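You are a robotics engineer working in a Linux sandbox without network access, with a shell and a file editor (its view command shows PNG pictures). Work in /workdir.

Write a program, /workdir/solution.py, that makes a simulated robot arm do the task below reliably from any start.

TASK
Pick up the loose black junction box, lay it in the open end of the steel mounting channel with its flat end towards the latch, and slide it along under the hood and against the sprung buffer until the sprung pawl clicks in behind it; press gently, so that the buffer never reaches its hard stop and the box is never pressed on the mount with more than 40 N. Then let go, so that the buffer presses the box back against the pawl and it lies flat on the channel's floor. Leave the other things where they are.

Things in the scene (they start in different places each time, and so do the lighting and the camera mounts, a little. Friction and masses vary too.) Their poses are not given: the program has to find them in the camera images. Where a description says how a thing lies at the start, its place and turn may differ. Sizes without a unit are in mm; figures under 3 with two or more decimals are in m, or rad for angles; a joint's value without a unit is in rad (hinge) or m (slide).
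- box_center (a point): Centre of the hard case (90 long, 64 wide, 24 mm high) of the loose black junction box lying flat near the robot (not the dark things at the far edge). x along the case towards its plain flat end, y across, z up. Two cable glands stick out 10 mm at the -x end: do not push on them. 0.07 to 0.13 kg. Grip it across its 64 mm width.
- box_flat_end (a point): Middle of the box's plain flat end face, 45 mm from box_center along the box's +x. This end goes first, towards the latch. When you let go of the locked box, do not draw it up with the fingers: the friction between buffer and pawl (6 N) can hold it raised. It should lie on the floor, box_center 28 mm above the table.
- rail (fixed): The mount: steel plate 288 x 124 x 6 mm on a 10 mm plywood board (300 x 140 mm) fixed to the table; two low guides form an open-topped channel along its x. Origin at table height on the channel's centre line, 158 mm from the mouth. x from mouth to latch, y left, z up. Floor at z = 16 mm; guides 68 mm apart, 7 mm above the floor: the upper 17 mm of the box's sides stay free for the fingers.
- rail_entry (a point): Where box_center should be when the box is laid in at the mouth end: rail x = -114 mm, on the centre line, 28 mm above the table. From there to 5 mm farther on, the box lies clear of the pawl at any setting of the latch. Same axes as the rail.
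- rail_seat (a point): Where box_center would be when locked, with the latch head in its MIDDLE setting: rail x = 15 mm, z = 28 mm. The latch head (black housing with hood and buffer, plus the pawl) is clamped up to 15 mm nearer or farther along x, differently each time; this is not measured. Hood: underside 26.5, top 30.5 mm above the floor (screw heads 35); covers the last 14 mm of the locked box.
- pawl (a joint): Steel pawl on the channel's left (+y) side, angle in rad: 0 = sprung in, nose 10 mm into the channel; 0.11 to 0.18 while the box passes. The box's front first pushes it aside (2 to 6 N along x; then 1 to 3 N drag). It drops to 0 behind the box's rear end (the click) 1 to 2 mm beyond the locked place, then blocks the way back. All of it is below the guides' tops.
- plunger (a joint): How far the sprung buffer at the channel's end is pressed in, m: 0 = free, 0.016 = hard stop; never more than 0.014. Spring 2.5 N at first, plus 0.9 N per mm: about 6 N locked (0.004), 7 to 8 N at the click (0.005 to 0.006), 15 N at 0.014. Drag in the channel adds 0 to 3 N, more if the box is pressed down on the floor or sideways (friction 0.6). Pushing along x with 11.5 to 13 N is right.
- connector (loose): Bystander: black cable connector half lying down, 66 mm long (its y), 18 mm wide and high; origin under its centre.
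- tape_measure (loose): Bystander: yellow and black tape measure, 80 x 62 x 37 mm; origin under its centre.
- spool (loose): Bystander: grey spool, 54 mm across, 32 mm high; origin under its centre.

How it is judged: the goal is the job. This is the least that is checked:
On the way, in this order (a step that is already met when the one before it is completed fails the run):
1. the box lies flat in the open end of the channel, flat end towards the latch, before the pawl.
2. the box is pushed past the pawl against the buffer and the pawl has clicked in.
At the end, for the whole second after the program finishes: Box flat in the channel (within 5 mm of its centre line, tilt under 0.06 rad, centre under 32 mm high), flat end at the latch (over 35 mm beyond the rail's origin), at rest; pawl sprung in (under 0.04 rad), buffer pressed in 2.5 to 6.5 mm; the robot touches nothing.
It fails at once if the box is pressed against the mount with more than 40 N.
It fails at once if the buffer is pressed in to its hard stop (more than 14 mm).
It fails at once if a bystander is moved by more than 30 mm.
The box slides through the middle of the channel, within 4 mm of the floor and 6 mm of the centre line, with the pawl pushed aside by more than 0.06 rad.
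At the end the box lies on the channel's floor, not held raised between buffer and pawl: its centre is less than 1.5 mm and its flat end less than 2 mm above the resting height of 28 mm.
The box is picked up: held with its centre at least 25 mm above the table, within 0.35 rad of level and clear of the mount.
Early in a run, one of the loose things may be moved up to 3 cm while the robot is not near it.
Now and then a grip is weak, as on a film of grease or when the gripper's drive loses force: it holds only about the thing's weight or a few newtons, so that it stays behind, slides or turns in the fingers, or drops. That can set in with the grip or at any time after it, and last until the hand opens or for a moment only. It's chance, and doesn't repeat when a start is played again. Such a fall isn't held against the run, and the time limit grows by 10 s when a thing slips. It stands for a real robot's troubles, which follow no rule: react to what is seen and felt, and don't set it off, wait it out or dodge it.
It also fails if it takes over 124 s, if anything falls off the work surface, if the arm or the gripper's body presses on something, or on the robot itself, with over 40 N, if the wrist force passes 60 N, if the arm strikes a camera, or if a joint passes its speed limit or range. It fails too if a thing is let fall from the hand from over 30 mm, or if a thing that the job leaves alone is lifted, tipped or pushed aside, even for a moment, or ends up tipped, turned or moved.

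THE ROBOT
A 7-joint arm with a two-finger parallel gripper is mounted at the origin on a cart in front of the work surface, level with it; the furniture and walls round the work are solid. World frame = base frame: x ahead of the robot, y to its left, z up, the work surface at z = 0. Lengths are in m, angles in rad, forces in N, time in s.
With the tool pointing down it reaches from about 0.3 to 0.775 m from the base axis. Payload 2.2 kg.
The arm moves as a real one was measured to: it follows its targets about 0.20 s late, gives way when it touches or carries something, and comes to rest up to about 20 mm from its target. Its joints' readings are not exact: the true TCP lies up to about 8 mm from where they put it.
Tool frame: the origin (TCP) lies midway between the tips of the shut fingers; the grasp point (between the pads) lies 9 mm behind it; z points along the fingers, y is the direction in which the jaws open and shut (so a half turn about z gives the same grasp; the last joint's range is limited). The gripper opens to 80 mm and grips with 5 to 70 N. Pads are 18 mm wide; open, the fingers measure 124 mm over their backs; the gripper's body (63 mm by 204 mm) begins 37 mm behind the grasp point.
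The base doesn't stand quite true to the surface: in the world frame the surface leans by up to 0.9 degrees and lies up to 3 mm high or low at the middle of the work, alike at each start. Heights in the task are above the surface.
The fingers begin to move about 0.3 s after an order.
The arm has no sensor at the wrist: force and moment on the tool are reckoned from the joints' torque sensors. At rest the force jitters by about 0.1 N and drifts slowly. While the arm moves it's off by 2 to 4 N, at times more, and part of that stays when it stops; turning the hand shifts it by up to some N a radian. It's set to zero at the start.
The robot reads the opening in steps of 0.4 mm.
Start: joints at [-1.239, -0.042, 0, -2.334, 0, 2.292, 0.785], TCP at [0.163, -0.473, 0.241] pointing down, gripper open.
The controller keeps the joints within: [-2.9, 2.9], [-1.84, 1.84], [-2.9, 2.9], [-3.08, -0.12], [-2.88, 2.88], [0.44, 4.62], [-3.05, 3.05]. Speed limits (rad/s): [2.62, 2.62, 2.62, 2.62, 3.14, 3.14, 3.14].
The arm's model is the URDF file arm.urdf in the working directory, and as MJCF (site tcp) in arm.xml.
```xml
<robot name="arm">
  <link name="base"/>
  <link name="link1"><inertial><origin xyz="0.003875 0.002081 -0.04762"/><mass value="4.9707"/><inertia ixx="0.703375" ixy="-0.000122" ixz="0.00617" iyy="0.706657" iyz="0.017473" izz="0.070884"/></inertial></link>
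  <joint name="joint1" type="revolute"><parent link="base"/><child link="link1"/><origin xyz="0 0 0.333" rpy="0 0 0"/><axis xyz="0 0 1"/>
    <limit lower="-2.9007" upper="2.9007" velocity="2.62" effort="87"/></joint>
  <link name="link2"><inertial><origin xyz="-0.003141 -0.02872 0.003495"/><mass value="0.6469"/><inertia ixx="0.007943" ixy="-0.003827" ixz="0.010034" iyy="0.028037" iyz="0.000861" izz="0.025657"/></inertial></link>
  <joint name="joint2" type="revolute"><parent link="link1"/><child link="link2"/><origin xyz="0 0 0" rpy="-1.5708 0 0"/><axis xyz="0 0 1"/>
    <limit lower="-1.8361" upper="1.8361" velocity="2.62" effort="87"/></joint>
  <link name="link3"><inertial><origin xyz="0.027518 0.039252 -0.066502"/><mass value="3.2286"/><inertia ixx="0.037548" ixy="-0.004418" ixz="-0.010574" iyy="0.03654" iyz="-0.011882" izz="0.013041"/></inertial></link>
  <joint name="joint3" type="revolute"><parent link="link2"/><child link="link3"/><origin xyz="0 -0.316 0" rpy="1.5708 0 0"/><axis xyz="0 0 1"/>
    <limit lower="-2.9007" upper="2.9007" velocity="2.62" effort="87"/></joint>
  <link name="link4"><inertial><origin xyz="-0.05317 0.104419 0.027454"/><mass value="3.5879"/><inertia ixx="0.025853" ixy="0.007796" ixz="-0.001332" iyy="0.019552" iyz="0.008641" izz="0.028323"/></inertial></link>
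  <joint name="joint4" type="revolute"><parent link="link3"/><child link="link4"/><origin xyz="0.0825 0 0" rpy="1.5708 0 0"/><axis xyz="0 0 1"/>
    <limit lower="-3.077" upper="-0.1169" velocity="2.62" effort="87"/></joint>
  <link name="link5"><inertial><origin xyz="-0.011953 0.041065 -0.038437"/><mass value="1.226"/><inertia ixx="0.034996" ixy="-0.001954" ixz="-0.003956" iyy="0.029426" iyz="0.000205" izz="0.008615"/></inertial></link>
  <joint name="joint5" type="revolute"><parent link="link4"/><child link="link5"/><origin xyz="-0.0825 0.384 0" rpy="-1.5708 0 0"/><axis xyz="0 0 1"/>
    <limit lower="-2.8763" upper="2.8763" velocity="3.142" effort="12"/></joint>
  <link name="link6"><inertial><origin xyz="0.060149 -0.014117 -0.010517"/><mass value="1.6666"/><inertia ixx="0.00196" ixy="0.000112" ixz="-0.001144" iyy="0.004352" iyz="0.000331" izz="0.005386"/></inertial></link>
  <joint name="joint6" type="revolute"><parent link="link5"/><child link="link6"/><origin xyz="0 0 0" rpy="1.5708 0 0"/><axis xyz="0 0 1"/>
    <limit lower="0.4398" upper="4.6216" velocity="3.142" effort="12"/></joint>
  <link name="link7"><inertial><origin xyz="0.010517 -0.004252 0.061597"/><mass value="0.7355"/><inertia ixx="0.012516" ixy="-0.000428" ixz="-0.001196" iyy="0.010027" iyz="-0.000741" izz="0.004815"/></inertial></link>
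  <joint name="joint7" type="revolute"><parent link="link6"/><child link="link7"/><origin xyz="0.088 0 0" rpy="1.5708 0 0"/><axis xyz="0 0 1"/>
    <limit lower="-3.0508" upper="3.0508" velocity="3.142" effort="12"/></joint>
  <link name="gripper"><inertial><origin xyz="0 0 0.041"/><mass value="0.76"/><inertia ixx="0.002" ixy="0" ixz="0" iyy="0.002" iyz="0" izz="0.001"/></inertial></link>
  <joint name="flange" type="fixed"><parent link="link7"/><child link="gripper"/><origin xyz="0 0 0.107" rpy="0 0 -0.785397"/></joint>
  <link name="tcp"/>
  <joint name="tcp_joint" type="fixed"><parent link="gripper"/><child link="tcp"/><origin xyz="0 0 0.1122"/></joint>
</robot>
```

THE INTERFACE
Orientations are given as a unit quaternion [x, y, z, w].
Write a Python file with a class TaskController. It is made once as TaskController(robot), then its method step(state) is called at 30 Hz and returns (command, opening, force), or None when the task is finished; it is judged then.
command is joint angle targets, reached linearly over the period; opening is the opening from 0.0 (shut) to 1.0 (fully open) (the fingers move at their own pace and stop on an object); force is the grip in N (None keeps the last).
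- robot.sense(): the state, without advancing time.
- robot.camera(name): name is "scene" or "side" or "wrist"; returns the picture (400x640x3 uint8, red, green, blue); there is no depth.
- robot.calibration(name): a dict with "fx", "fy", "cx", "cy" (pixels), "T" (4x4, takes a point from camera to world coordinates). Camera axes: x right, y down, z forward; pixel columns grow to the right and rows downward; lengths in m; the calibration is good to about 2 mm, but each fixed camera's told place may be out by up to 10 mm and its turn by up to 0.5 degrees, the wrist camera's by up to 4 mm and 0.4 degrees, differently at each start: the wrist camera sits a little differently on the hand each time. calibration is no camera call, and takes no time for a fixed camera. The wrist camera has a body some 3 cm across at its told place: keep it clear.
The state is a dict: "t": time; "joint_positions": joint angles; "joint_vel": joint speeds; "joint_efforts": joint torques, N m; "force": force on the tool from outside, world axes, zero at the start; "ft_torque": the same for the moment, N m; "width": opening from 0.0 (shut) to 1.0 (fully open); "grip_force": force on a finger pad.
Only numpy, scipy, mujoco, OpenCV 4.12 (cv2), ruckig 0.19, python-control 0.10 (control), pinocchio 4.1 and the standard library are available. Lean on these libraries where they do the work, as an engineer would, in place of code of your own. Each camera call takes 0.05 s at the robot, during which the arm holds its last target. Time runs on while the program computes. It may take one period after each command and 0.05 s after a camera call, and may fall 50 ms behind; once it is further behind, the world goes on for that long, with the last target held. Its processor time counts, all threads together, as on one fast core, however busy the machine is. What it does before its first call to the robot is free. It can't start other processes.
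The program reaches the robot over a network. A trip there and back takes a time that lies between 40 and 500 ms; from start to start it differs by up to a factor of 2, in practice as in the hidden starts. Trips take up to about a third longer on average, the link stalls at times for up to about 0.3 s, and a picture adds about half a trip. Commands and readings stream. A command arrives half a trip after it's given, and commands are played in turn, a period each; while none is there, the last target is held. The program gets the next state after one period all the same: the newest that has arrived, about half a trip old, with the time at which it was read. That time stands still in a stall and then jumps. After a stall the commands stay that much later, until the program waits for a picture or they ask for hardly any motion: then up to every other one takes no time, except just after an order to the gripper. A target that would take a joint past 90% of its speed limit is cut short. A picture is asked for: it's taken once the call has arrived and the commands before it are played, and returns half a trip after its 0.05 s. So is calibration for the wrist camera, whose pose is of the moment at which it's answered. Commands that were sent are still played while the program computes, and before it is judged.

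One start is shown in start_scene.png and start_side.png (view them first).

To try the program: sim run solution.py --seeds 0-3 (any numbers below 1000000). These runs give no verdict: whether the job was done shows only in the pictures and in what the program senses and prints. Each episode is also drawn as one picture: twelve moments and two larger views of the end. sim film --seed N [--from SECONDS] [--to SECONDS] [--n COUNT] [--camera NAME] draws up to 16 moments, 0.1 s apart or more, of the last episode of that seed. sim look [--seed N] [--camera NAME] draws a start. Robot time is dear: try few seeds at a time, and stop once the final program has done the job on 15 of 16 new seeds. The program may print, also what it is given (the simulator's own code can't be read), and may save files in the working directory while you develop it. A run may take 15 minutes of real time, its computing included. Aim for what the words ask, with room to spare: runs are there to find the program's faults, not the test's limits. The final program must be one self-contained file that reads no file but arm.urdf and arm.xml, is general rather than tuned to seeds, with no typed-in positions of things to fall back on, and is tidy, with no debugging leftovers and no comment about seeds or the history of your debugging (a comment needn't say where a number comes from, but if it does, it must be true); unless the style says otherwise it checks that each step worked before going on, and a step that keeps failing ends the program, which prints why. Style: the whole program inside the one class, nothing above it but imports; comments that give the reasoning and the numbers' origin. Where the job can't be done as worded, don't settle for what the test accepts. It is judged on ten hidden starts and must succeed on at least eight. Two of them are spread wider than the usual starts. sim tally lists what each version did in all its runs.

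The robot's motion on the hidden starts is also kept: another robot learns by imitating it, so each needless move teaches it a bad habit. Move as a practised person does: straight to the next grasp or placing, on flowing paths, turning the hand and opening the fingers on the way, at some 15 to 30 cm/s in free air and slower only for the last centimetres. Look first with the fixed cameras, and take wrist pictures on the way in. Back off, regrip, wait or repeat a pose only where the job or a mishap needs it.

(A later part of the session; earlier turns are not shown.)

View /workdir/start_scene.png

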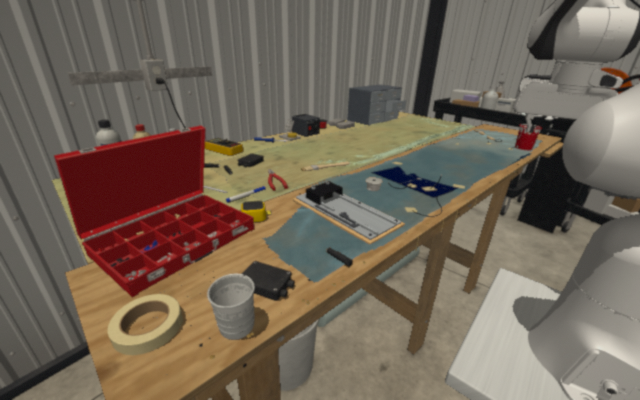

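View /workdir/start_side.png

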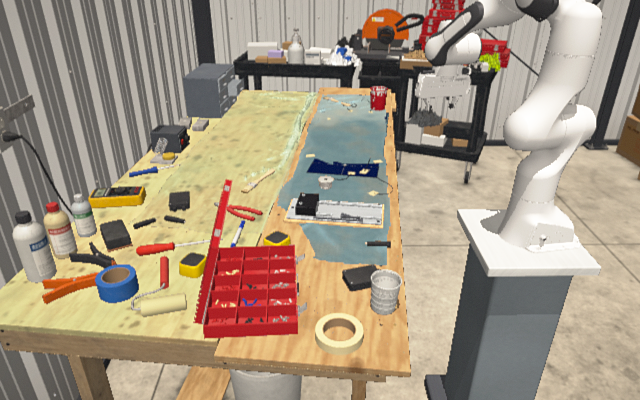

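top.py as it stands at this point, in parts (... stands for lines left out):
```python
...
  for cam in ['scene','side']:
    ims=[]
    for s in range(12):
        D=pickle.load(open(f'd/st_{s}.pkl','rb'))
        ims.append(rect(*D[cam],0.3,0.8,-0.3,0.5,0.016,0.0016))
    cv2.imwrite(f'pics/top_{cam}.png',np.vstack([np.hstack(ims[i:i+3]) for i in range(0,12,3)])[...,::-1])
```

```bash
cd /workdir; cat > solution.py <<'E'
import itertools

import cv2
import mujoco
import numpy as np
import ruckig
from scipy.interpolate import BPoly
from scipy.ndimage import gaussian_filter1d
from scipy.optimize import least_squares
from scipy.spatial.transform import Rotation


class TaskController:
    """Lays the junction box in the mounting channel and latches it.

    The job is one generator (_job) that yields once per control period. Poses are 4x4
    matrices, lengths are in m. The "hand" frame is the tool frame turned half about x, so
    that its z points up: it then has the same axes as the box it holds and as the rail.
    """

    class Failure(Exception):
        """A step that keeps failing; ends the program."""

    DT = 1 / 30

    # The arm behaves as a spring and damper (a Cartesian one plus one per joint) against dry
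    # joint friction and a small load. All were fitted to logged free moves of this arm.
    TOOL_STIFFNESS = np.repeat([411.0, 16.8], 3)
    TOOL_DAMPING = np.repeat([40.8, 2.35], 3)
    JOINT_STIFFNESS = np.array([43.4, 40.8, 46.5, 32.7, 50.1, 37.1, 14.3])
    JOINT_DAMPING = np.array([5.7, 8.8, 5.8, 7.6, 4.9, 3.6, 1.8])
    JOINT_FRICTION = np.array([0.78, 1.23, 0.73, 0.91, 1.17, 0.89, 0.45])
    JOINT_BIAS = np.array([0.0, -0.22, 0.14, 0.34, 0.06, 0.30, -0.02])
    TOOL_SAG = 3.9
    TOOL_TO_HAND = np.diag([1.0, -1.0, -1.0, 1.0])

    # Rail frame. From the task: floor, entry, seat, the hood's edge (14 mm over the locked
    # box) and the pawl's face (the locked box's rear). Measured in wrist pictures: the screws.
    FLOOR = 0.016
    REST = 0.028
    ENTRY = -0.113
    SEAT = 0.015
    HOOD_EDGE = 0.046
    HOOD_TOP = 0.0465
    PAWL_FACE = -0.030
    PLATE_SCREWS = np.array([[-0.148, 0.052, 0.02], [-0.148, -0.052, 0.02], [-0.02, -0.052, 0.02]])

    # Box frame; the lid's four bright screws, measured in wrist pictures, front pair first.
    LID_SCREWS = np.array([[0.039, 0.026, 0.012], [0.039, -0.026, 0.012],
                           [-0.039, -0.026, 0.012], [-0.039, 0.026, 0.012]])

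    # The grey cup on the bench is solid and taller than the gripper's body is high at a grasp.
    # Its size was measured in wrist pictures and by touch; its place is found in each run.
    CUP_RADIUS = 0.036
    CUP_HEIGHT = 0.090

    # Grip places along the box. The fingertips go level with its centre, 5 mm above the guides.
    # Ahead of GRIP_FOREMOST the fingers would meet the hood: 31 mm to its edge, less 11 mm of
    # finger and 10 mm for pressing past the locked place.
    GRIP_BEST = -0.004
    GRIP_FOREMOST = 0.010
    GRIP_FORCE = 40.0

    def __init__(self, robot):
        cv2.setNumThreads(1)
        self.robot = robot
        self.model = mujoco.MjModel.from_xml_path("arm.xml")
        self.data = mujoco.MjData(self.model)
        self.opening = 1.0
        self.holding = False
        self.lost_at = None
        self.laid = False
        self.latch = None
        self.script = self._job()

    def step(self, state):
        self.state = state
        try:
            next(self.script)
        except StopIteration:
            return None
        except self.Failure as why:
            print(f"Stopped at {state['t']:.1f} s: {why}")
            return None
        return self.command, self.opening, self.GRIP_FORCE

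    # ------------------------------------------------------------------ the job

    def _job(self):
        """Look, grip, lay, push, let go; the next look either confirms the job or restarts it."""
        self._take_over_arm()
        box = self._first_look()
        yield from self._look_at_rail()
        trouble = None
        for _ in range(7):
            box, view = yield from self._look_at_box(box)
            inside = self._in_channel(box)
            if inside:
                trouble = self._why_not_locked(box)
                if trouble is None:
                    print("The box is locked and lies flat.")
                    return
            if trouble:
                print(f"Going on at {self.state['t']:.1f} s: {trouble}")
            if self.state["t"] > 100:  # a further round would not fit in the time limit
                break
            place = self._choose_grip(box, view, inside)
            if place is None:
                box = yield from self._nudge(box)
                trouble = "the box had to be pushed clear of the cup"
                continue
            trouble = yield from self._grasp(box, place)
            if not trouble and not inside:
                trouble = yield from self._lay()
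            if not trouble:
                trouble = yield from self._push_home()
            if self.lost_at is not None:
                box = self.lost_at @ self.box_in_hand
            elif self.holding:
                box = self._hand() @ self.box_in_hand
            yield from self._let_go()
        raise self.Failure(f"out of tries: {trouble}")

    def _first_look(self):
        """Rough places of rail, box and cup, and the wrist camera's true seat on the hand."""
        views = [self._fixed_view(name) for name in ("scene", "side")]
        self.wrist = self.robot.calibration("wrist")
        self.mount = self._seat_camera(self.robot.camera("wrist"))
        self.rail = self._rough_rail(views)
        box = self._rough_box(views)
        self.cup = self._rough_cup(views, box)
        return box

    def _look_at_rail(self):
        """The way to the box leads over the rail: measure it and the latch's setting there."""
        for height in (0.22, 0.26):
            yield from self._move(self.rail @ self._pose(-0.025, 0, height))
            view = yield from self._wrist_view()
            if self._fit_rail(view, first=True):
                return
        raise self.Failure("the rail cannot be made out in the wrist picture")

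    def _look_at_box(self, guess):
        """Go above the box's supposed place and measure it; look wider if it is not there."""
        for remedy in ("close", "higher", "close", "fixed cameras", "higher"):
            if remedy == "fixed cameras":
                guess = self._rough_box([self._fixed_view(name) for name in ("scene", "side")])
            x, y, _ = self._inv(self.rail)[:3] @ guess[:, 3]
            on_rail = self.latch is not None and abs(y) < 0.04 and -0.15 < x < 0.06
            if on_rail:  # from here the plate's screws, the pawl and the box's rear all show
                goal = self.rail @ self._pose(-0.055, 0, 0.15)
            else:
                goal = self._level(guess) @ self._pose(-0.010, 0, 0.115)
                if self._near_cup(guess):  # farther back and up, to have the rim in view
                    goal = goal @ self._pose(-0.015, 0, 0.025)
            if remedy == "higher":
                goal = goal @ self._pose(0, 0, 0.11)
            if self.pose[2, 3] < 0.1:  # rise clear of box and cup before turning
                self.opening = 1.0
                rise = self.pose[:3, 3] + [0, 0, 0.1 - self.pose[2, 3]]
                yield from self._move(goal, via=[rise], turn=(0.4, 1))
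            else:
                yield from self._move(goal)
            view = yield from self._wrist_view()
            if on_rail:
                self._fit_rail(view)
            box = self._fit_box(view, guess)
            if box is None and on_rail:
                box = self._fit_box_under_hood(view)
            if box is not None:
                guess = box
                if remedy != "higher":
                    if self._near_cup(box):
                        self._fit_cup(view)
                    return box, view
        raise self.Failure("the box cannot be found lying lid up")

    def _in_channel(self, box):
        """Whether the box lies between the guides, having come in at the open end."""
        at = self._inv(self.rail) @ box
        inside = abs(at[1, 3]) < 0.005 and abs(at[2, 3] - self.REST) < 0.005 and at[0, 0] > 0.997
        return inside and -0.122 < at[0, 3] < (0.04 if self.laid else -0.106)

    def _why_not_locked(self, box):
        """Without the pawl behind it the buffer pushes the box 3 to 4 mm short of its seat."""
        x, _, z = self._inv(self.rail)[:3] @ box[:, 3]
        short = self.SEAT + self.latch - x
        if short > 0.002:
            return f"the box lies {short * 1e3:.0f} mm short of its seat"
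        if z > self.REST + 0.002:
            return f"the box is held {(z - self.REST) * 1e3:.0f} mm above the floor"
        return None

    def _cup_gap(self, box, place, aside=0.0):
        """Room between the cup's rim and the gripper's body (63 x 204 mm) at a grip."""
        if self.cup is None:
            return np.inf
        x, y, _ = self._inv(self._level(box))[:3] @ [*self.cup, 0, 1]
        return np.hypot(np.maximum(abs(x - place) - 0.0315, 0), max(abs(y) + aside - 0.102, 0)) - self.CUP_RADIUS

    def _choose_grip(self, box, view, inside):
        """The place along the box to grip, or None if the cup is in the way everywhere."""
        if inside:
            return self.GRIP_BEST
        places = np.arange(-0.030, 0.0345, 0.002)
        gap = self._cup_gap(box, places)
        # Costs are in m off the best place. Something black under a fingertip is the connector.
        xs, ys = np.arange(-0.012, 0.0125, 0.002), np.arange(0.040, 0.0585, 0.002)
        black = self._blackness(view["image"])
        cost = abs(places - self.GRIP_BEST) + 0.05 * (places > self.GRIP_FOREMOST + 1e-6)
        cost += 3 * np.clip(0.009 - gap, 0, None)
        for i, place in enumerate(places):
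            under = self._sample(view, black, box, self._grid(place + xs, np.r_[ys, -ys], 0))
            cost[i] += 0.5 * np.mean(under > 1.0)
        cost = np.where(gap > 0.005, cost, np.inf)
        return places[cost.argmin()] if np.isfinite(cost.min()) else None

    def _nudge(self, box):
        """Push the box sideways off the cup with shut fingers, just far enough for a grip."""
        level = self._level(box)
        side = np.sign((self._inv(level) @ [*self.cup, 0, 1])[1])
        way = next(d for d in np.arange(0.004, 0.15, 0.002) if self._cup_gap(box, self.GRIP_BEST, d) > 0.011)
        # A quarter turn puts the body's narrow side to the cup. Leaning 25 degrees away, it
        # reaches 9 mm past the fingertips, and they touch the box from 46.5 mm off its middle.
        start = level @ self._pose(0, side * 0.050, 0.002, yaw=side * np.pi / 2, pitch=-np.radians(25))
        if np.linalg.norm(start[:2, 3] - self.cup) < self.CUP_RADIUS + 0.009:
            raise self.Failure("no room for the fingers between box and cup")
        self.opening = 0.0
        above = start[:3, 3] + [0, 0, 0.11]
        yield from self._move(start, via=[above, above], turn=(0, 0.6))
        shift = self._pose(*(-side * way * level[:3, 1]))
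        yield from self._move(self._pose(*(-side * 0.0035 * level[:3, 1])) @ shift @ start, speed=0.06)
        return shift @ box

    def _grasp(self, box, place):
        """Come down over the box and grip it. Like the steps below, returns None or the trouble."""
        goal = box @ self._pose(place, 0, 0)
        above = goal[:3, 3] + goal[:3, 2] * 0.75 * (self.pose[2, 3] - goal[2, 3])
        if not (yield from self._move(goal, via=[above, above], turn=(0, 0.55), speed=0.2, brake=0.3)):
            return "the hand met something on its way down"
        return (yield from self._close_on(box))

    def _close_on(self, box):
        self.opening = 0.0
        yield from self._wait(2.0, until=lambda: self.state["grip_force"] > 0.5 * self.GRIP_FORCE
                              or self.state["width"] < 0.6)
        if not 0.72 < self.state["width"] < 0.94:
            return "the fingers did not close on the box"
        # The pads centre and square the box; its place along them and its pitch remain.
        seen = self._inv(self._hand()) @ box
        self.box_in_hand = self._pose(seen[0, 3], 0, seen[2, 3], pitch=-np.arcsin(seen[2, 0]))
        self.holding = True
        return None

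    def _lay(self):
        """Carry the box over the open end and lower it between the guides."""
        entry = self._pose(self.ENTRY, 0, self.REST)
        hover = self._pose(self.ENTRY, 0, self.REST + 0.020)  # 13 mm above the guides
        goal = self.rail @ hover @ self._inv(self.box_in_hand)
        lift = self.pose[:3, 3] + [0, 0, max(0.072 - self.pose[2, 3], 0.03)]
        if not (yield from self._move(goal, via=[lift, lift, goal[:3, 3] + [0, 0, 0.03]], turn=(0.15, 0.85))):
            return "the box was lost or met something on the way"
        for attempt in range(3):
            if attempt:
                print("The box came down on a guide: lifting it again.")
                yield from self._move(self.rail @ hover @ self._inv(self.box_in_hand), speed=0.1)
            view = yield from self._wrist_view()
            if self._box_gone():
                return "the box was lost on the way"
            slipped = self._fit_box_in_hand(view)
            self._fit_rail(view)
            goal = self.rail @ entry @ self._inv(self.box_in_hand)
            above = goal[:3, 3] + goal[:3, 2] * 0.017
            # 3 N down makes sure of the floor, whatever small error is left in the height.
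            arrived = yield from self._move(goal, via=[above, above, above], turn=(0, 0.4), speed=0.04,
                                            push=lambda done: np.array([0, 0, -3.0]) * np.clip(4 * done - 3, 0, 1))
            yield from self._settle()
            if self._box_gone():
                return "the box was lost while it was lowered"
            height = (self._inv(goal) @ self._hand())[2, 3]
            if slipped:
                return "the box slipped in the fingers"
            if arrived and height < 0.003:  # on a guide it would be 7 mm
                break
        else:
            return "the box would not go in between the guides"
        self.laid = True
        if -self.box_in_hand[0, 3] > self.GRIP_FOREMOST + 0.003:  # the cup forced a grip at the front
            box = self._hand() @ self.box_in_hand
            yield from self._let_go()
            yield from self._move(box @ self._pose(self.GRIP_BEST, 0, 0), speed=0.15)
            return (yield from self._close_on(box))
        return None

    def _push_home(self):
        """Slide the box along the floor and press it 4.5 mm past its seat.

        That is 8.5 mm of buffer: 2.5 mm past the latest click and 5.5 mm short of the limit.
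        The arm is about as soft as the buffer, so it is given the force that it should need
        (12.5 N at the end) along with the path; an error in either then counts only half.
        """
        self.laid = True
        seat = self.SEAT + self.latch
        now = self._inv(self.rail) @ self._hand() @ self.box_in_hand
        start, end = now[0, 3], seat + 0.0045
        ahead, up = self.rail[:3, 0], self.rail[:3, 2]

        def hand_at(x):
            return self.rail @ self._pose(x, now[1, 3] / 2, now[2, 3]) @ self._inv(self.box_in_hand)

        def push(done):
            pressed = start + done * (end - start) - (seat - 0.004)
            spring = np.interp(pressed, [-0.001, 0, 0.014], [0, 2.5, 15.1])
            return (2.4 * min(20 * done, 1) + spring) * ahead - 3.0 * up

        def depth():
            return (self._inv(self.rail) @ self._hand() @ self.box_in_hand)[0, 3] - seat

        if not (yield from self._move(hand_at(end), speed=0.09, brake=0.07, push=push)):
            return "the box was lost or stuck in the channel"
        yield from self._settle()
        for _ in range(3):  # more drag than allowed for: lean in a little more
            if depth() > 0.003 or -self.state["force"] @ ahead > 14.0:
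                break
            firmer = self.push + 1.5 * ahead
            for done in np.linspace(0.2, 1, 5):
                yield self._track(self.pose, self.push + (firmer - self.push) * done)
            yield from self._settle()
        trouble = None if depth() > 0.002 else "the box could not be pressed past its seat"
        # Ease off before the fingers open, or the unloaded arm would spring forward.
        pressing = self.push
        yield from self._move(hand_at(seat + min(depth(), 0)), speed=0.02,
                              push=lambda done: pressing + (-2.0 * up - pressing) * done)
        return trouble

    def _let_go(self):
        """Open fully before moving on, so that the fingers cannot draw the box up."""
        self.holding, self.lost_at = False, None
        self.opening = 1.0
        yield from self._wait(3.0, until=lambda: self.state["width"] > 0.96)
        if self.state["width"] < 0.9:
            raise self.Failure("the gripper does not open")

    def _box_gone(self):
        """Once the box is out the fingers close; remember where the hand was then."""
        if self.holding and self.lost_at is None and self.state["width"] < 0.7:
            self.lost_at = self._hand()
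        return self.lost_at is not None

    # ------------------------------------------------------------------ motion

    def _kinematics(self, q):
        """The hand's pose and Jacobian."""
        self.data.qpos[:] = q
        mujoco.mj_kinematics(self.model, self.data)
        mujoco.mj_comPos(self.model, self.data)
        jacobian = np.zeros((6, 7))
        mujoco.mj_jacSite(self.model, self.data, jacobian[:3], jacobian[3:], 0)
        tool = np.eye(4)
        tool[:3, :3], tool[:3, 3] = self.data.site_xmat[0].reshape(3, 3), self.data.site_xpos[0]
        return tool @ self.TOOL_TO_HAND, jacobian

    def _hand(self):
        return self._kinematics(self.state["joint_positions"])[0]

    def _stiffness(self, jacobian):
        return jacobian.T * self.TOOL_STIFFNESS @ jacobian + np.diag(self.JOINT_STIFFNESS)

    def _take_over_arm(self):
        self.q = self.state["joint_positions"].copy()
        self.pose = self._hand()
        self.velocity, self.slide, self.rub, self.trim = np.zeros((4, 7))
        self.push = np.zeros(3)

    def _track(self, pose, push):
        """Set the joint targets that take the arm to pose and make it press with force push.

        The link is too slow for feedback on the path, so the target is led by the torque the
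        arm will need, divided by its stiffness.
        """
        q = self.q.copy()
        for _ in range(3):  # Newton steps; joint 3 stays put, which fixes the elbow
            now, jacobian = self._kinematics(q)
            turn = Rotation.from_matrix(pose[:3, :3] @ now[:3, :3].T).as_rotvec()
            q += np.linalg.solve(np.vstack([jacobian, np.eye(7)[2]]), np.r_[pose[:3, 3] - now[:3, 3], turn, 0])
        limits = self.model.jnt_range + [0.05, -0.05]
        if np.any(q < limits[:, 0]) or np.any(q > limits[:, 1]) or np.abs(q - self.q).max() > 0.09:
            raise self.Failure("the path leaves the arm's reach")
        velocity = (q - self.q) / self.DT
        inertial = np.zeros(7)
        mujoco.mj_forward(self.model, self.data)
        mujoco.mj_mulM(self.model, self.data, inertial, (velocity - self.velocity) / self.DT)
        # Friction turns over within 1 mrad of a reversal; spread that over a few periods.
        self.slide = np.clip(self.slide + (q - self.q) / 0.0005, -1, 1)
        self.rub += np.clip(self.slide - self.rub, -0.4, 0.4)
        self.trim *= np.exp(-np.linalg.norm(pose[:3, 3] - self.pose[:3, 3]) / 0.15)
        weight = self.TOOL_SAG + (1.0 if self.holding and not self.laid else 0.0)
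        wrench = self.TOOL_DAMPING * (jacobian @ velocity) + np.r_[push + [0, 0, weight], 0, 0, 0]
        torque = (inertial + jacobian.T @ wrench + self.JOINT_DAMPING * velocity
                  + self.JOINT_FRICTION * self.rub + self.JOINT_BIAS + self.trim)
        self.command = q + np.linalg.solve(self._stiffness(jacobian), torque)
        self.q, self.velocity, self.pose, self.push = q, velocity, pose, push

    def _move(self, goal, via=(), turn=(0, 1), speed=0.3, brake=0.6, push=None):
        """Flow to goal on a Bezier curve drawn towards the via points.

        The hand turns within the given share of the way. push(share done) is the force to
        press with; by default any such force fades out. Brakes and returns False if the box
        is lost or the hand meets something.
        """
        start, pressing = self.pose, self.push
        points = BPoly(np.array([start[:3, 3], *via, goal[:3, 3]])[:, None], [0, 1])
        spin = Rotation.from_matrix(goal[:3, :3] @ start[:3, :3].T).as_rotvec()
        if self.q[6] - spin[2] > 2.9:  # the last joint has to go the other way round
            spin *= 1 - 2 * np.pi / np.linalg.norm(spin)
        u = np.linspace(0, 1, 400)
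        steps = np.linalg.norm(np.diff(points(u), axis=0), axis=1) + 1e-9
        share = np.clip((np.r_[0, steps.cumsum()] / steps.sum() - turn[0]) / (turn[1] - turn[0]), 0, 1)
        turned = share * share * (3 - 2 * share)
        # A radian counts as 0.2 m of way, which keeps the wrist under 1.5 rad/s.
        way = np.r_[0, np.hypot(steps, 0.2 * np.linalg.norm(spin) * np.diff(turned)).cumsum()]

        timer, wish, out = ruckig.Ruckig(1, self.DT), ruckig.InputParameter(1), ruckig.OutputParameter(1)
        wish.current_position, wish.target_position = [0.0], [way[-1]]
        wish.max_velocity, wish.max_jerk = [speed], [10 * speed]
        wish.max_acceleration, wish.min_acceleration = [0.6], [-brake]
        going, result = True, ruckig.Result.Working
        while result == ruckig.Result.Working:
            result = timer.update(wish, out)
            out.pass_to_input(wish)
            done = out.new_position[0] / way[-1]
            pose = np.eye(4)
            pose[:3, 3] = points(np.interp(done * way[-1], way, u))
            pose[:3, :3] = Rotation.from_rotvec(spin * np.interp(done * way[-1], way, turned)).as_matrix() @ start[:3, :3]
            yield self._track(pose, push(done) if push else pressing * max(1 - 5 * done, 0))
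            # The force reading is off by up to 4 N or so; 12 N unasked for is a real contact.
            unasked = np.linalg.norm(self.state["force"]) - max(np.linalg.norm(self.push), np.linalg.norm(pressing))
            if going and (self._box_gone() or unasked > 12):
                going = False
                wish.control_interface = ruckig.ControlInterface.Velocity
                wish.min_acceleration, wish.max_jerk = [-0.8], [6.0]
        return going

    def _wait(self, seconds, until=lambda: False):
        for _ in range(round(seconds / self.DT)):
            if until():
                return
            yield self._track(self.pose, self.push)

    def _settle(self):
        """Wait for a reading of the arm at rest, taken after the last target has arrived."""
        fresh = self.state["t"] + self.trip + 0.1
        yield from self._wait(1.5, until=lambda: self.state["t"] > fresh
                              and np.abs(self.state["joint_vel"]).max() < 0.015)

    def _wrist_view(self):
        """A picture at rest. The next move starts from where the arm really stopped."""
        yield from self._wait(0.17)
        image = self.robot.camera("wrist")
        self.state = self.robot.sense()
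        q = self.state["joint_positions"].copy()
        self.pose, jacobian = self._kinematics(q)
        self.trim += self._stiffness(jacobian) @ (self.q - q)  # leaves the target as it is
        self.q = q
        return self._view(image, self.wrist, self.pose @ self.mount)

    # ------------------------------------------------------------------ geometry

    @staticmethod
    def _pose(x, y, z, yaw=0.0, pitch=0.0):
        pose = np.eye(4)
        pose[:3, :3], pose[:3, 3] = Rotation.from_euler("ZY", [yaw, pitch]).as_matrix(), (x, y, z)
        return pose

    @staticmethod
    def _inv(pose):
        return np.linalg.inv(pose)

    @staticmethod
    def _shifted(pose, change):
        """pose moved by a translation and a rotation vector, both in its own axes."""
        delta = np.eye(4)
        delta[:3, :3], delta[:3, 3] = Rotation.from_rotvec(change[3:6]).as_matrix(), change[:3]
        return pose @ delta

    def _level(self, pose):
        """pose laid parallel to the table, which the rail shows best."""
        at = self._inv(self.rail) @ pose
        return self.rail @ self._pose(*at[:3, 3], yaw=np.arctan2(at[1, 0], at[0, 0]))

    def _near_cup(self, box):
        return self.cup is not None and np.linalg.norm(box[:2, 3] - self.cup) < 0.19

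    @staticmethod
    def _grid(xs, ys, z):
        """Points with x along the columns and y along the rows."""
        x, y = np.meshgrid(xs, ys)
        return np.stack([x, y, np.full_like(x, z)], -1)

    @staticmethod
    def _view(image, calibration, pose):
        return {"image": image.astype(np.float32), "pose": pose,
                "focus": np.array([calibration["fx"], calibration["fy"]]),
                "centre": np.array([calibration["cx"], calibration["cy"]])}

    def _project(self, view, frame, points):
        to_camera = self._inv(view["pose"]) @ frame
        points = points @ to_camera[:3, :3].T + to_camera[:3, 3]
        return points[..., :2] / points[..., 2:] * view["focus"] + view["centre"]

    def _cast(self, view, frame, pixels, z):
        """Where the rays through pixels meet frame's plane at height z."""
        camera = self._inv(frame) @ view["pose"]
        rays = np.c_[(pixels - view["centre"]) / view["focus"], np.ones(len(pixels))] @ camera[:3, :3].T
        return camera[:3, 3] + rays * (z - camera[2, 3]) / rays[:, 2:]

    def _sample(self, view, channel, frame, points):
        """The channel's values at a grid of frame's points; NaN outside the picture."""
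        pixels = self._project(view, frame, points).astype(np.float32)
        return cv2.remap(channel, pixels, None, cv2.INTER_LINEAR, borderValue=np.nan)

    @staticmethod
    def _mean(values, axis):
        """Mean of what is not NaN; 0 where nothing is."""
        return np.nansum(values, axis) / np.maximum(np.isfinite(values).sum(axis), 1)

    # ------------------------------------------------------------------ fixed cameras

    def _fixed_view(self, name):
        before = self.robot.sense()["t"]
        image = self.robot.camera(name)
        if name == "side":  # a picture takes one and a half trips and 0.05 s
            self.trip = np.clip((self.robot.sense()["t"] - before - 0.05) / 1.5, 0.1, 0.5)
        calibration = self.robot.calibration(name)
        return self._view(image, calibration, calibration["T"])

    @staticmethod
    def _blackness(image):
        """How much darker and less coloured than the picture's usual pixel, as a log ratio."""
        red, green, blue = cv2.split(image)
        high, low = cv2.max(cv2.max(red, green), blue), cv2.min(cv2.min(red, green), blue)
        level = np.log(high + 2 * (high - low) + 10)
        return np.clip(np.median(level[::4, ::4]) - level, 0, 1.3)

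    def _search_table(self, views, feature, heights, shape, yaws, allowed):
        """Score and pose of the best match of shape in a plan view of the arm's reach.

        feature(image) is averaged over the views and the heights, so only what stands there
        in both views counts fully. shape(x, y) lists weighted areas of the template.
        """
        cell = 0.004
        table = self._grid(np.arange(0.24, 0.88, cell), np.arange(-0.62, 0.62, cell), 0)
        plan = self._mean(np.array([self._sample(view, channel, np.eye(4), table + [0, 0, z])
                                    for view, channel in ((v, feature(v["image"])) for v in views)
                                    for z in heights]), 0).astype(np.float32)
        reach = np.linalg.norm(table, axis=2)
        usable = (reach > 0.3) & (reach < 0.78) & allowed(table)
        best = (-np.inf, None)
        for yaw in yaws:
            half = 46 if len(yaws) > 36 else 24
            cells = np.arange(-half, half + 1) * cell
            local = self._grid(cells, cells, 0) @ self._pose(0, 0, 0, yaw)[:3, :3]
            kernel = sum(weight * area / area.sum() for weight, area in shape(local[..., 0], abs(local[..., 1])))
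            score = np.where(usable, cv2.filter2D(plan, -1, kernel.astype(np.float32)), -np.inf)
            peak = np.unravel_index(score.argmax(), score.shape)
            if score[peak] > best[0]:
                best = (score[peak], self._pose(*table[peak], yaw))
        return best

    def _rough_rail(self, views):
        """A pale colourless plate with a black housing near one end."""
        def paleness(image):
            pale = 2 * image.min(2) - image.max(2)
            return np.clip(pale / np.percentile(pale[::4, ::4], 97), 0, 1)

        def shape(x, y):
            plate = (x > -0.158) & (x < 0.035) & (y < 0.058)
            around = (x > -0.184) & (x < 0.13) & (y < 0.10) & ((x < -0.166) | (y > 0.074))
            return [(1, plate), (-0.65, around), (-0.35, (x > 0.05) & (x < 0.105) & (y < 0.04))]

        score, rail = self._search_table(views, paleness, [self.FLOOR], shape,
                                         np.radians(np.arange(0, 360, 6)), lambda table: True)
        self.dbg = [score]
        if score < 0.15:
            raise self.Failure("the fixed cameras do not show the rail")
        return rail

    def _off_rail(self, points, margin):
        local = (points - self.rail[:3, 3]) @ self.rail[:3, :3]
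        return (abs(local[..., 0] + 0.014) > 0.15 + margin) | (abs(local[..., 1]) > 0.07 + margin)

    def _rough_box(self, views):
        """A black rectangle. Which end is which is left to the wrist camera."""
        def shape(x, y):
            around = (abs(x) < 0.075) & (y < 0.068) & ((abs(x) > 0.056) | (y > 0.048))
            return [(1, (abs(x) < 0.045) & (y < 0.032)), (-0.8, around)]

        def off_housing(table):
            return np.linalg.norm(table - self.rail[:3] @ [0.08, 0, 0, 1], axis=2) > 0.11

        score, box = self._search_table(views, self._blackness, [0.012], shape,
                                        np.radians(np.arange(-90, 90, 7.5)), off_housing)
        self.dbg.append(score)
        if score < 0.2:
            raise self.Failure("the fixed cameras do not show the box")
        return box @ self._pose(0, 0, 0.012)

    def _rough_cup(self, views, box):
        """A grey column near the box, or None."""
        def greyness(image):
            high = image.max(2) + 1
            return np.clip((0.27 - (high - image.min(2)) / high) / 0.12, 0, 1) * (self._blackness(image) < 1.2)

        def shape(x, y):
            radius = np.hypot(x, y)
            return [(1, radius < 0.028), (-1, (radius > 0.045) & (radius < 0.07))]

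        def near_box(table):
            distance = np.linalg.norm(table - box[:3, 3], axis=2)
            return (distance > 0.06) & (distance < 0.35) & self._off_rail(table, 0.03)

        score, cup = self._search_table(views, greyness, np.linspace(0.01, 0.085, 6), shape, [0.0], near_box)
        self.dbg.append(score)
        return cup[:2, 3] if score > 0.3 else None

    # ------------------------------------------------------------------ wrist camera

    def _seat_camera(self, image):
        """The camera's pose on the hand, with its told place corrected from the open fingers.

        The black pads show against the floor. Their inner bulges give distance and side
        offset, their upper outline the tips' front edge, which is 9 mm ahead of the TCP.
        """
        mount = self._inv(self._hand()) @ self.wrist["T"]
        grey = cv2.GaussianBlur(image.astype(np.float32).mean(2), (0, 0), 0.7)
        marks = []
        for columns in (np.arange(150, 250), np.arange(579, 469, -1)):  # each from outside in
            window = grey[285:385, columns]
            dark = (window < (np.percentile(window, 10) + np.median(window[:10])) / 2).astype(np.uint8)
            count, labels, stats, _ = cv2.connectedComponentsWithStats(
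                cv2.morphologyEx(dark, cv2.MORPH_OPEN, np.ones((5, 5))))
            pad = labels == 1 + stats[1:, 4].argmax() if count > 1 else dark
            inner = np.array([np.flatnonzero(row).max() for row in pad if row.any()])
            if len(inner) < 50:
                raise self.Failure("the wrist camera does not show the fingers")
            bulge = np.sort(inner[22:50])[-8:].mean() + 0.5
            top = pad[:, int(bulge) - 30:int(bulge) - 12].argmax(0).mean() - 0.5
            marks.append([np.interp(bulge, np.arange(len(columns)), columns), 285 + top])
        # From pictures of open and shut fingers: the bulges look 74.6 mm apart at the depth of
        # the tips' edge, and their middle 0.75 mm left of the fingers' true middle.
        depth = self.wrist["fx"] * 0.0746 / (marks[1][0] - marks[0][0])
        column, row = np.mean(marks, 0)
        edge = depth * np.array([(column - self.wrist["cx"]) / self.wrist["fx"],
                                 (row - self.wrist["cy"]) / self.wrist["fy"], 1]) + [0.00075, 0, 0]
        seat = [0.009, 0, 0] - mount[:3, :3] @ edge
        if np.linalg.norm(seat - mount[:3, 3]) < 0.01:  # more than that would be a misreading
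            mount[:3, 3] = seat
        return mount

    def _unhidden(self, view):
        """1 in the wrist picture, but NaN where the fingers or the held box are."""
        mask = np.ones(view["image"].shape[:2], np.float32)
        gap = 0.04 * self.state["width"]
        blocks = [(self.pose, [(-0.012, 0.012), (side * (gap - 0.006), side * (gap + 0.018)), (-0.002, 0.03)])
                  for side in (1, -1)]
        blocks += [(self.pose, [(-0.012, 0.012), (side * gap, side * (gap + 0.03)), (0.015, 0.04)]) for side in (1, -1)]
        if self.holding:
            blocks.append((self.pose @ self.box_in_hand, [(-0.045, 0.047), (-0.0335, 0.0335), (-0.013, 0.013)]))
        for frame, sides in blocks:
            corners = self._project(view, frame, np.array(list(itertools.product(*sides))))
            cv2.fillConvexPoly(mask, cv2.convexHull(corners.astype(np.int32)), np.nan)
        return mask

    def _fit_rail(self, view, first=False):
        """Refine the rail's pose (at first also the latch's setting); False if it won't fit.

        The steel and plywood edges are taken in red minus blue, where shadows leave little mark.
        """
        image, mask = view["image"], self._unhidden(view)
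        warm, grey = (image[..., 0] - image[..., 2]) * mask, image.mean(2) * mask
        log_grey = np.log(grey + 5)
        rail = self._align_rail(view, warm, log_grey, self.rail, first)
        latch = self._find_latch(view, log_grey, rail) if first else self.latch
        # How far the pose may stray from that start: x, y, z, then about x, y, z, then the latch.
        trust = np.array([0.01, 0.01, 0.01, 0.03, 0.03, 0.03, 0.01] if first
                         else [0.003, 0.005, 0.005, 0.004, 0.01, 0.02, 1e-5])
        pivot = self._pose(self.ENTRY, 0, self.FLOOR)
        start, change = rail @ pivot, np.zeros(7)

        def posed(change):
            return self._shifted(start, change) @ self._inv(pivot)

        for reach in (0.003, 0.0015, 0.0012):
            rail = posed(change)
            points, along, pixels, on_hood = self._rail_edges(view, warm, grey, rail, reach,
                                                              latch + change[6] if first else None)
            screws, spots = self._plate_screws(view, log_grey, rail, 2 * reach)
            points[on_hood, 0] -= change[6]

            def misses(change):
                rail, moved = posed(change), points + np.outer(on_hood, [change[6], 0, 0])
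                base = self._project(view, rail, moved)
                line = self._project(view, rail, moved + 0.01 * along) - base
                across = ((pixels - base) * line[:, ::-1]) @ [1, -1] / np.linalg.norm(line, axis=1)
                return np.r_[across, 2 * (self._project(view, rail, screws) - spots).ravel(), change / trust]

            fit = least_squares(misses, change, loss="soft_l1", f_scale=0.7, x_scale=trust, ftol=1e-3)
            change = fit.x
        good = np.sum(abs(fit.fun[:len(points)]) < 1.0)
        self.dbg = [good, len(points), len(screws), np.median(abs(fit.fun[:len(points)])), fit.fun[len(points):]]
        if good < max(15, 0.5 * len(points)) or (first and len(screws) < 2):
            return False
        self.rail, self.latch = posed(change), latch + change[6]
        return True

    def _align_rail(self, view, warm, log_grey, rail, wide):
        """Search sideways and in yaw for the plate's two long edges, and along for its screws."""
        span, turn = (35, 0.14) if wide else (9, 0.02)  # mm and rad
        best = (-np.inf, None)
        for yaw in np.arange(-turn, turn + 1e-6, 0.01):
            middle = rail @ self._pose(-0.07, 0, 0, yaw)
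            strip = self._grid(np.arange(-0.08, 0.085, 0.004), np.arange(-span - 68, span + 68.5) * 1e-3, 0.015)
            slope = gaussian_filter1d(self._mean(np.diff(self._sample(view, warm, middle, strip), axis=0), 1), 1.5)
            score = np.sqrt(np.clip(slope[130:130 + 2 * span], 0, None) * np.clip(-slope[6:6 + 2 * span], 0, None))
            if score.max() > best[0]:
                best = (score.max(), middle @ self._pose(0.07, (score.argmax() - span + 0.5) * 1e-3, 0))
        rail = best[1]
        if wide:
            shifts = np.arange(-0.04, 0.04, 0.0005)
            score = sum(self._dark_spots(view, log_grey, rail, screw, shifts, np.arange(-4, 5) * 0.0005).max(0)
                        for screw in self.PLATE_SCREWS)
            rail = rail @ self._pose(shifts[score.argmax()], 0, 0)
        return rail

    def _dark_spots(self, view, log_grey, rail, screw, xs, ys):
        """Response to a screw's dark socket at offsets xs, ys (0.5 mm steps) from its place."""
        pad = np.arange(1, 11) * 0.0005
        wider = [np.r_[v[0] - pad[::-1], v, v[-1] + pad] for v in (xs, ys)]
        patch = self._sample(view, log_grey, rail, self._grid(*wider, 0) + screw)
        spots = cv2.GaussianBlur(patch, (21, 21), 5.6) - cv2.GaussianBlur(patch, (0, 0), 2.4)
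        return np.nan_to_num(spots[10:-10, 10:-10])

    def _plate_screws(self, view, log_grey, rail, reach):
        offsets = np.arange(-reach, reach + 1e-6, 0.0005)
        screws, pixels = [], []
        for screw in self.PLATE_SCREWS:
            spots = self._dark_spots(view, log_grey, rail, screw, offsets, offsets)
            if spots.max() > 0.06:
                weight = np.clip(spots - 0.7 * spots.max(), 0, None)
                centre = np.average(self._grid(offsets, offsets, 0).reshape(-1, 3), 0, weight.ravel())
                screws.append(screw)
                pixels.append(self._project(view, rail, screw + centre))
        return np.reshape(screws, (-1, 3)), np.reshape(pixels, (-1, 2))

    def _find_latch(self, view, log_grey, rail):
        """The latch's setting. Hood edge and pawl face move together, so both vote on it."""
        shifts = np.arange(-0.0205, 0.021, 0.0005)
        score = 0
        for x, ys, z, sign in ((self.HOOD_EDGE, np.arange(-0.044, 0.045, 0.002), self.HOOD_TOP, -1),
                               (self.PAWL_FACE, np.arange(0.028, 0.043, 0.001), self.FLOOR + 0.002, 0.5)):
            slope = np.gradient(self._sample(view, log_grey, rail, self._grid(x + shifts, ys, z)), axis=1)
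            score = score + gaussian_filter1d(sign * self._mean(slope, 0), 1.5)
        self.latch_score = score
        return shifts[score.argmax()]

    def _rail_edges(self, view, warm, grey, rail, reach, latch):
        """Points on the rail's edges, their directions, the pixels they are seen at, and which
        of them are on the hood."""
        camera = self._inv(rail)[:3] @ view["pose"][:, 3]
        xs = np.arange(-0.152, 0.024, 0.008)
        edges = []  # points, direction along, direction in which the channel's value rises, channel
        for side in (1, -1):
            # The outline is a slab's upper edge, unless the camera sees the slab's side.
            plate = 0.062 * side, self.FLOOR if camera[1] * side < 0.062 else 0.010
            board = 0.070 * side, 0.010 if camera[1] * side < 0.070 else 0.0
            # On the left the latch's bar (out to 59 mm, 7 mm high) may hide the plate's edge.
            if side < 0 or (0.059 - camera[1]) * 0.007 / (camera[2] - 0.023) < 0.002:
                edges.append(([(x, *plate) for x in xs], [1, 0, 0], [0, side, 0], warm))
            edges.append(([(x, *board) for x in xs], [1, 0, 0], [0, -side, 0], warm))
        if latch is not None:
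            edges.append(([(self.HOOD_EDGE + latch, y, self.HOOD_TOP) for y in np.arange(-0.042, 0.043, 0.006)],
                          [0, 1, 0], [-1, 0, 0], grey))
        offsets = np.arange(-reach - 0.001, reach + 0.001, 0.0001)
        found = []
        for points, along, rising, channel in edges:
            points, along, rising = np.array(points), np.array(along), np.array(rising)
            scans = (points[:, None, None] + np.linspace(-0.003, 0.003, 5)[:, None, None] * along
                     + offsets[:, None] * rising)
            values = self._sample(view, channel, rail, scans.reshape(-1, len(offsets), 3))
            slope = gaussian_filter1d(values.reshape(len(points), 5, -1).mean(1), 4, order=1, mode="nearest")
            for point, scan in zip(points, slope):
                if np.isfinite(scan).all() and scan.max() > 0.5 and 5 < scan.argmax() < len(offsets) - 6:
                    seen = self._project(view, rail, point + offsets[scan.argmax()] * rising)
                    found.append(np.r_[point, along, seen])
        found = np.reshape(found, (-1, 8))
        return found[:, :3], found[:, 3:6], found[:, 6:], found[:, 4] > 0

    def _bright_spots(self, view, near):
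        """Pixels of the best candidates for lid screws (6 mm across) around the point near."""
        radius = 0.003 * view["focus"][0] / (self._inv(view["pose"]) @ [*near, 1])[2]
        log_grey = cv2.GaussianBlur(np.log(view["image"].mean(2) + 5), (0, 0), 0.15 * radius)
        size = 2 * int(1.4 * radius) + 1
        raised = cv2.morphologyEx(log_grey, cv2.MORPH_TOPHAT, np.ones((size, size)))
        # Taking off a wider blur favours round spots over bright lines.
        spots = cv2.GaussianBlur(raised, (0, 0), 0.6 * radius) - cv2.GaussianBlur(raised, (0, 0), 1.5 * radius)
        rows, columns = np.nonzero((spots == cv2.dilate(spots, np.ones((size, size)))) & (spots > 0.07))
        half = int(1.35 * radius) + 1
        window = np.arange(-half, half + 1)
        disc = np.hypot(*np.meshgrid(window, window)) <= half
        pixels = []
        for i in np.argsort(-spots[rows, columns])[:24]:
            centre = (float(columns[i]), float(rows[i]))
            for _ in range(2):  # centroid of the head's area; its dark cross counts for little
                patch = cv2.getRectSubPix(raised, disc.shape, centre) * disc
                weight = np.clip(patch / patch.max() - 0.25, 0, 0.3)
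                centre = (centre[0] + weight.sum(0) @ window / weight.sum(), centre[1] + weight.sum(1) @ window / weight.sum())
            pixels.append(centre)
        return np.reshape(pixels, (-1, 2))

    def _fit_box(self, view, guess):
        """The box's pose from its four lid screws, or None."""
        plane = self._level(guess)
        plane[2, 3] = min(plane[2, 3], self.rail[2, 3] + self.REST)  # a lost box has come down
        pixels = self._bright_spots(view, plane[:3, 3])
        spots = self._cast(view, plane, pixels, 0.012)[:, :2] @ [1, 1j]
        black = self._blackness(view["image"])
        lid = self._grid(np.linspace(-0.03, 0.03, 7), np.linspace(-0.024, 0.024, 7), 0.012)
        best = (1.5, None)  # worst miss allowed, in pixels
        for front, rear in itertools.permutations(range(len(spots)), 2):
            side = spots[front] - spots[rear]
            if not 0.06 < abs(side) < 0.1:
                continue
            off = abs(spots[[front, rear], None] - 1j * side * 2 / 3 - spots)
            corners = [front, *off.argmin(1), rear]
            if off.min(1).max() > 0.011 or front > corners[2]:  # each rectangle only once
                continue
            centre = spots[corners].mean()
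            start = plane @ self._pose(centre.real, centre.imag, 0, np.angle(side))
            for tilt in (0.01, 0.5):  # it lies flat, unless it fell on something
                fit = least_squares(
                    lambda c: np.r_[(self._project(view, self._shifted(start, c), self.LID_SCREWS) - pixels[corners]).ravel(),
                                    0.4 * c[3:5] / tilt], np.zeros(6), x_scale=[0.001] * 3 + [0.01] * 3, ftol=1e-4)
                box, miss = self._shifted(start, fit.x), abs(fit.fun).max()
                if miss < 1.0:
                    break
            if miss < best[0] and np.mean(self._sample(view, black, box, lid) > 0.15) > 0.8:
                best = (miss, box)
                self.dbg = [miss, fit.x[3:5], fit.fun]
        box = best[1]
        if box is None:
            return None
        # The glands are two black stubs with a gap between them and free corners beside them.
        evidence = 0.15 * box[:3, 0] @ guess[:3, 0]
        for end in (1, -1):
            beyond = end * np.array([0.051, 0.052, 0.053])
            stubs = self._sample(view, black, box, self._grid(beyond, [-0.016, -0.012, 0.012, 0.016], 0.003))
            free = self._sample(view, black, box, self._grid(beyond, [-0.029, 0.0, 0.029], 0.003))
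            self.dbg.append(np.nan_to_num(stubs.mean() - free.mean()))
            evidence -= end * np.nan_to_num(stubs.mean() - free.mean())
        return box if evidence > 0 else box @ self._pose(0, 0, 0, np.pi)

    def _screw_pairs(self, view, frame, pixels):
        """Middles and yaws, in frame, of the spots that pair up as screws across the lid.

        The two are taken to be equally high in frame; their 52 mm spacing gives that height.
        """
        camera = self._inv(frame)[:3] @ view["pose"][:, 3]
        rays = self._cast(view, frame, pixels, camera[2] - 1) - camera
        for left, right in itertools.permutations(rays, 2):
            across = left - right
            if across[1] > 12 * abs(across[0]):
                yield camera + (left + right) / 2 * 0.052 / np.linalg.norm(across), -np.arctan2(across[0], across[1])

    def _fit_box_under_hood(self, view):
        """The box's pose in the channel from its rear screws alone, or None."""
        pixels = self._bright_spots(view, self.rail[:3] @ [-0.02, 0, 0.04, 1])
        for middle, yaw in self._screw_pairs(view, self.rail, pixels):
            x = middle[0] + 0.039
            if abs(middle[1]) < 0.004 and abs(middle[2] - 0.041) < 0.007 and abs(x - self.SEAT - self.latch) < 0.025:
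                return self.rail @ self._pose(*middle, yaw) @ self._pose(0.039, 0, -0.012)
        return None

    def _fit_box_in_hand(self, view):
        """Update the held box's pose from its front screws; True if it has slipped."""
        box = self.pose @ self.box_in_hand
        front = self.LID_SCREWS[:2].mean(0)
        pixels = self._bright_spots(view, box[:3] @ [*front, 1])
        for middle, yaw in self._screw_pairs(view, box, pixels):
            moved = middle - front
            if abs(moved[1]) < 0.004 and np.linalg.norm(moved) < 0.03:
                self.dbg2 = [moved, yaw]
                slipped = np.linalg.norm(moved) > 0.004
                if slipped:  # slid or turned: either way its lowest edge is that much lower
                    moved[2] = -abs(moved[2])
                self.box_in_hand = self.box_in_hand @ self._pose(*(front + moved), yaw) @ self._pose(*-front)
                return slipped
        return True

    def _fit_cup(self, view):
        """Move the cup's place to the circle of its rim, if enough of that is in the picture."""
        log_grey = cv2.GaussianBlur(np.log(view["image"].mean(2) + 5), (0, 0), 0.8) * self._unhidden(view)
        centre = self._level(self._pose(*self.cup, 0))
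        centre = centre @ self._pose(0, 0, -(self._inv(self.rail) @ centre)[2, 3])  # on the table
        cells = np.arange(-64, 65) * 0.001
        plan = self._sample(view, log_grey, centre, self._grid(cells, cells, self.CUP_HEIGHT))
        slope_y, slope_x = np.gradient(plan)
        score, seen = 0, 0
        for angle in np.linspace(0, 2 * np.pi, 90, endpoint=False):
            outward = np.array([np.cos(angle), np.sin(angle)])
            column, row = np.round(40 + 1e3 * (self.CUP_RADIUS - 0.001) * outward).astype(int)
            window = np.s_[row:row + 49, column:column + 49]
            radial = abs(slope_x[window] * outward[0] + slope_y[window] * outward[1])
            crosswise = abs(slope_x[window] * outward[1] - slope_y[window] * outward[0])
            score = score + np.nan_to_num(np.clip(radial - crosswise, 0, 0.08))
            seen = seen + np.isfinite(radial)
        score = cv2.GaussianBlur(score / np.maximum(seen, 45), (0, 0), 1)
        row, column = np.unravel_index(score.argmax(), score.shape)
        self.dbg3 = [score.max(), np.median(score), seen[row, column], column - 24, row - 24]
        if score.max() > 0.02:
            self.cup = (centre @ [(column - 24) * 1e-3, (row - 24) * 1e-3, self.CUP_HEIGHT, 1])[:2]
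E
cat > t1.py <<'E'
import pickle,numpy as np,time,cv2
from solution import TaskController as TC
from scipy.spatial.transform import Rotation as Rot
np.set_printoptions(precision=3,suppress=True,linewidth=200)
class R:
    def __init__(s,D): s.D=D
    def camera(s,n): return s.D[n][0]
    def calibration(s,n): return s.D[n][1]
    def sense(s): return s.D['st']
def sh(T): return None if T is None else np.r_[T[:3,3]*1e3,Rot.from_matrix(T[:3,:3]).as_euler('xyz')*1e3].round(1)
def boot(D):
    c=TC(R(D)); c.state=D['st']; c._take_over_arm(); return c,c._first_look()
def wv(c,p):
    c.state=p[2]; c.pose=c._hand(); return c._view(p[0],c.wrist,c.pose@c.mount)
if __name__=='__main__':
  for s in range(14):
    t=time.process_time(); c,b=boot(pickle.load(open(f'd/st_{s}.pkl','rb')))
    print(s,sh(c.rail)[[0,1,5]],sh(b)[[0,1,5]],c.cup,np.array(c.dbg),c.mount[:3,3]*1e3,round(time.process_time()-t,2))
  for s,ri,bi in [(5,[0,2,3,4],[6,7,8,0]),(7,[0],[1])]:
    c,b=boot(pickle.load(open(f'd/st_{s}.pkl','rb'))); P=pickle.load(open(f'd/sv{s}.pkl','rb'))[1]
    for i in ri:
        t=time.process_time(); print(c._fit_rail(wv(c,P[i]),first=i==0),sh(c.rail),c.latch,c.dbg,time.process_time()-t)
    cup=c.cup
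    for i in bi:
        t=time.process_time(); v=wv(c,P[i]); print(sh(c._fit_box(v,b)),c.dbg,time.process_time()-t); c.cup=cup; c._fit_cup(v); print('   cup',c.cup,c.dbg3)
E
OMP_NUM_THREADS=1 python t1.py
```

```text
0 [564.  84.   0.] [  672.    -88.  -1570.8] None [0.502 0.905 0.233] [76.901  9.68  87.832] 0.83
1 [ 604.  -200.  -314.2] [340. 560.   0.] [0.448 0.312] [0.46  0.63  0.663] [77.298 13.377 87.267] 0.85
2 [ 624.   -60.  -209.4] [ 524.   200.  -523.6] [0.456 0.32 ] [0.482 0.777 0.593] [78.232 12.443 88.614] 0.82
3 [ 560. -208.    0.] [336. 552.   0.] [0.452 0.316] [0.501 0.773 0.713] [74.918 12.283 86.911] 0.81
4 [ 368.   528.  1466.1] [ 248.   368.  1178.1] [0.452 0.312] [0.546 0.636 0.622] [74.595 12.153 91.263] 0.8
5 [ 588.  -148.  -104.7] [ 248.   348.  1178.1] [0.452 0.316] [0.577 0.785 0.626] [72.991 13.018 90.5  ] 0.79
6 [ 584.  -152.  -104.7] [532.   88.  261.8] [0.452 0.316] [0.557 0.701 0.691] [75.422 13.282 85.915] 0.82
7 [ 364.   524.  1466.1] [ 664.  -144.  1439.9] None [0.561 0.68  0.222] [75.367 10.991 87.567] 0.82
8 [ 444.  -104.  3141.6] [348. 564.   0.] [0.476 0.616] [0.532 0.768 0.366] [76.33  10.641 87.52 ] 0.89
9 [ 368.   536.  1466.1] [  676.   -104.  -1570.8] None [0.458 0.781 0.271] [75.491 13.478 87.468] 0.87
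10 [ 536.   124.  1780.2] [ 312.   552.  1439.9] [0.448 0.32 ] [0.551 0.531 0.548] [77.748  9.884 90.096] 0.89
11 [ 652.  -236.  -314.2] [348. 544.   0.] [0.464 0.304] [0.481 0.767 0.673] [78.483 13.099 89.387] 1.0
12 [ 636.  -232.  -209.4] [548. 112.   0.] [0.456 0.312] [0.576 0.743 0.677] [74.134 11.928 86.391] 0.84
13 [ 556.  -132.  -104.7] [552.  116.  130.9] [0.448 0.312] [0.56  0.817 0.686] [75.524 13.921 86.687] 0.88
True [ 589.  -163.7   -3.1  -23.    -3.2 -191.5] -0.013454315166880804 [np.int64(103), 103, 3, np.float64(0.10748219446808893), array([-0.001, -0.194,  0.233,  0.41 ,  0.08 , -0.096, -0.135, -0.042, -0.35 , -0.766, -0.109,  0.105,  0.155])] 0.18217029200000034
True [ 587.8 -157.7   -3.3  -21.8   -4.9 -184.7] -0.013454315166880804 [np.int64(67), 67, 1, np.float64(0.07619028030456548), array([-1.122, -0.246, -0.786, -0.122, -0.051,  0.316, -0.184,  0.337,  0.   ])] 0.16658504799999996
True [ 587.  -155.3   -2.4  -20.3   -6.4 -181.7] -0.013454315166880804 [np.int64(44), 44, 1, np.float64(0.014581501668142066), array([-0.201, -0.038, -0.389,  0.057,  0.166,  0.38 , -0.158,  0.151,  0.   ])] 0.13973973500000092
True [ 588.2 -157.8   -2.2  -19.4   -6.7 -183.4] -0.013454315166880804 [np.int64(66), 66, 2, np.float64(0.02149046837882697), array([ 0.058, -0.094, -0.71 ,  0.027,  0.537,  0.008,  0.014,  0.224, -0.019,  0.416,  0.   ])] 0.14074884000000054
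[ 435.   193.3    4.5  -12.6    4.5 -360.5] [np.float64(0.5806666459403299), array([0.005, 0.015]), array([-0.271,  0.406,  0.247,  0.069,  0.46 , -0.001, -0.432, -0.529,  0.211,  0.581]), np.float32(0.024088915), np.float32(1.0346401)] 0.09429820800000144
   cup [0.45  0.316] [np.float64(0.06977866071873605), np.float64(0.011003240379898907), np.int64(45), np.int64(-2), np.int64(-2)]
[ 433.6  195.1    6.1  -15.2   10.7 -353.7] [np.float64(0.8219903024372301), array([-0.003, -0.021]), array([ 0.424,  0.171, -0.607, -0.704, -0.102,  0.82 ,  0.263, -0.36 , -0.108, -0.822]), np.float32(0.5957378), np.float32(0.015870675)] 0.11776695500000045
   cup [0.452 0.316] [np.float64(0.012937881362963132), np.float64(0.001135022333344365), np.int64(13), np.int64(14), np.int64(-24)]
[ 437.6  189.8    5.     4.8    6.9 2776.8] [np.float64(0.5227545669718211), array([-0.013, -0.003]), array([ 0.412, -0.006, -0.253, -0.392, -0.322,  0.067,  0.189,  0.301, -0.523, -0.127]), np.float32(-0.13999331), np.float32(0.0)] 0.04185568399999973
   cup [0.455 0.314] [np.float64(0.058840094700500986), np.float64(0.007857932244190607), np.int64(90), np.int64(3), np.int64(-4)]
[ 458.6  183.    -6.6  -24.1   -7.3 -363.9] [np.float64(0.25035125292035265), array([-0.006,  0.003]), array([ 0.012,  0.091, -0.002,  0.052,  0.221, -0.141, -0.231, -0.013, -0.25 ,  0.111]), np.float32(0.38111365), np.float32(0.511777)] 0.03952864600000083
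   cup [0.452 0.316] [np.float64(0.0), np.float64(0.0), np.int64(0), np.int64(-24), np.int64(-24)]
False [ 364.   524.     0.     0.     0.  1466.1] None [np.int64(0), 0, 0, np.float64(nan), array([0., 0., 0., 0., 0., 0., 0.])] 0.08228692700000018
[527.6 215.2   3.2  -8.5   5.  576.2] [np.float64(0.6125108372295358), array([-0.009,  0.005]), array([-0.121,  0.288,  0.418,  0.079,  0.122, -0.613, -0.466,  0.234, -0.34 ,  0.201]), np.float32(0.0006340495), np.float32(0.9086862)] 0.04687667699999842
numpy/_core/fromnumeric.py:3860: RuntimeWarning: Mean of empty slice.
  return _methods._mean(a, axis=axis, dtype=dtype,
numpy/_core/_methods.py:144: RuntimeWarning: invalid value encountered in scalar divide
  ret = ret.dtype.type(ret / rcount)
Traceback (most recent call last):
  File "/workdir/t1.py", line 25, in <module>
    t=time.process_time(); v=wv(c,P[i]); print(sh(c._fit_box(v,b)),c.dbg,time.process_time()-t); c.cup=cup; c._fit_cup(v); print('   cup',c.cup,c.dbg3)
                                                                                                            ~~~~~~~~~~^^^
  File "/workdir/solution.py", line 902, in _fit_cup
    centre = self._level(self._pose(*self.cup, 0))
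                         ~~~~~~~~~~^^^^^^^^^^^^^^
TypeError: Value after * must be an iterable, not NoneType
```

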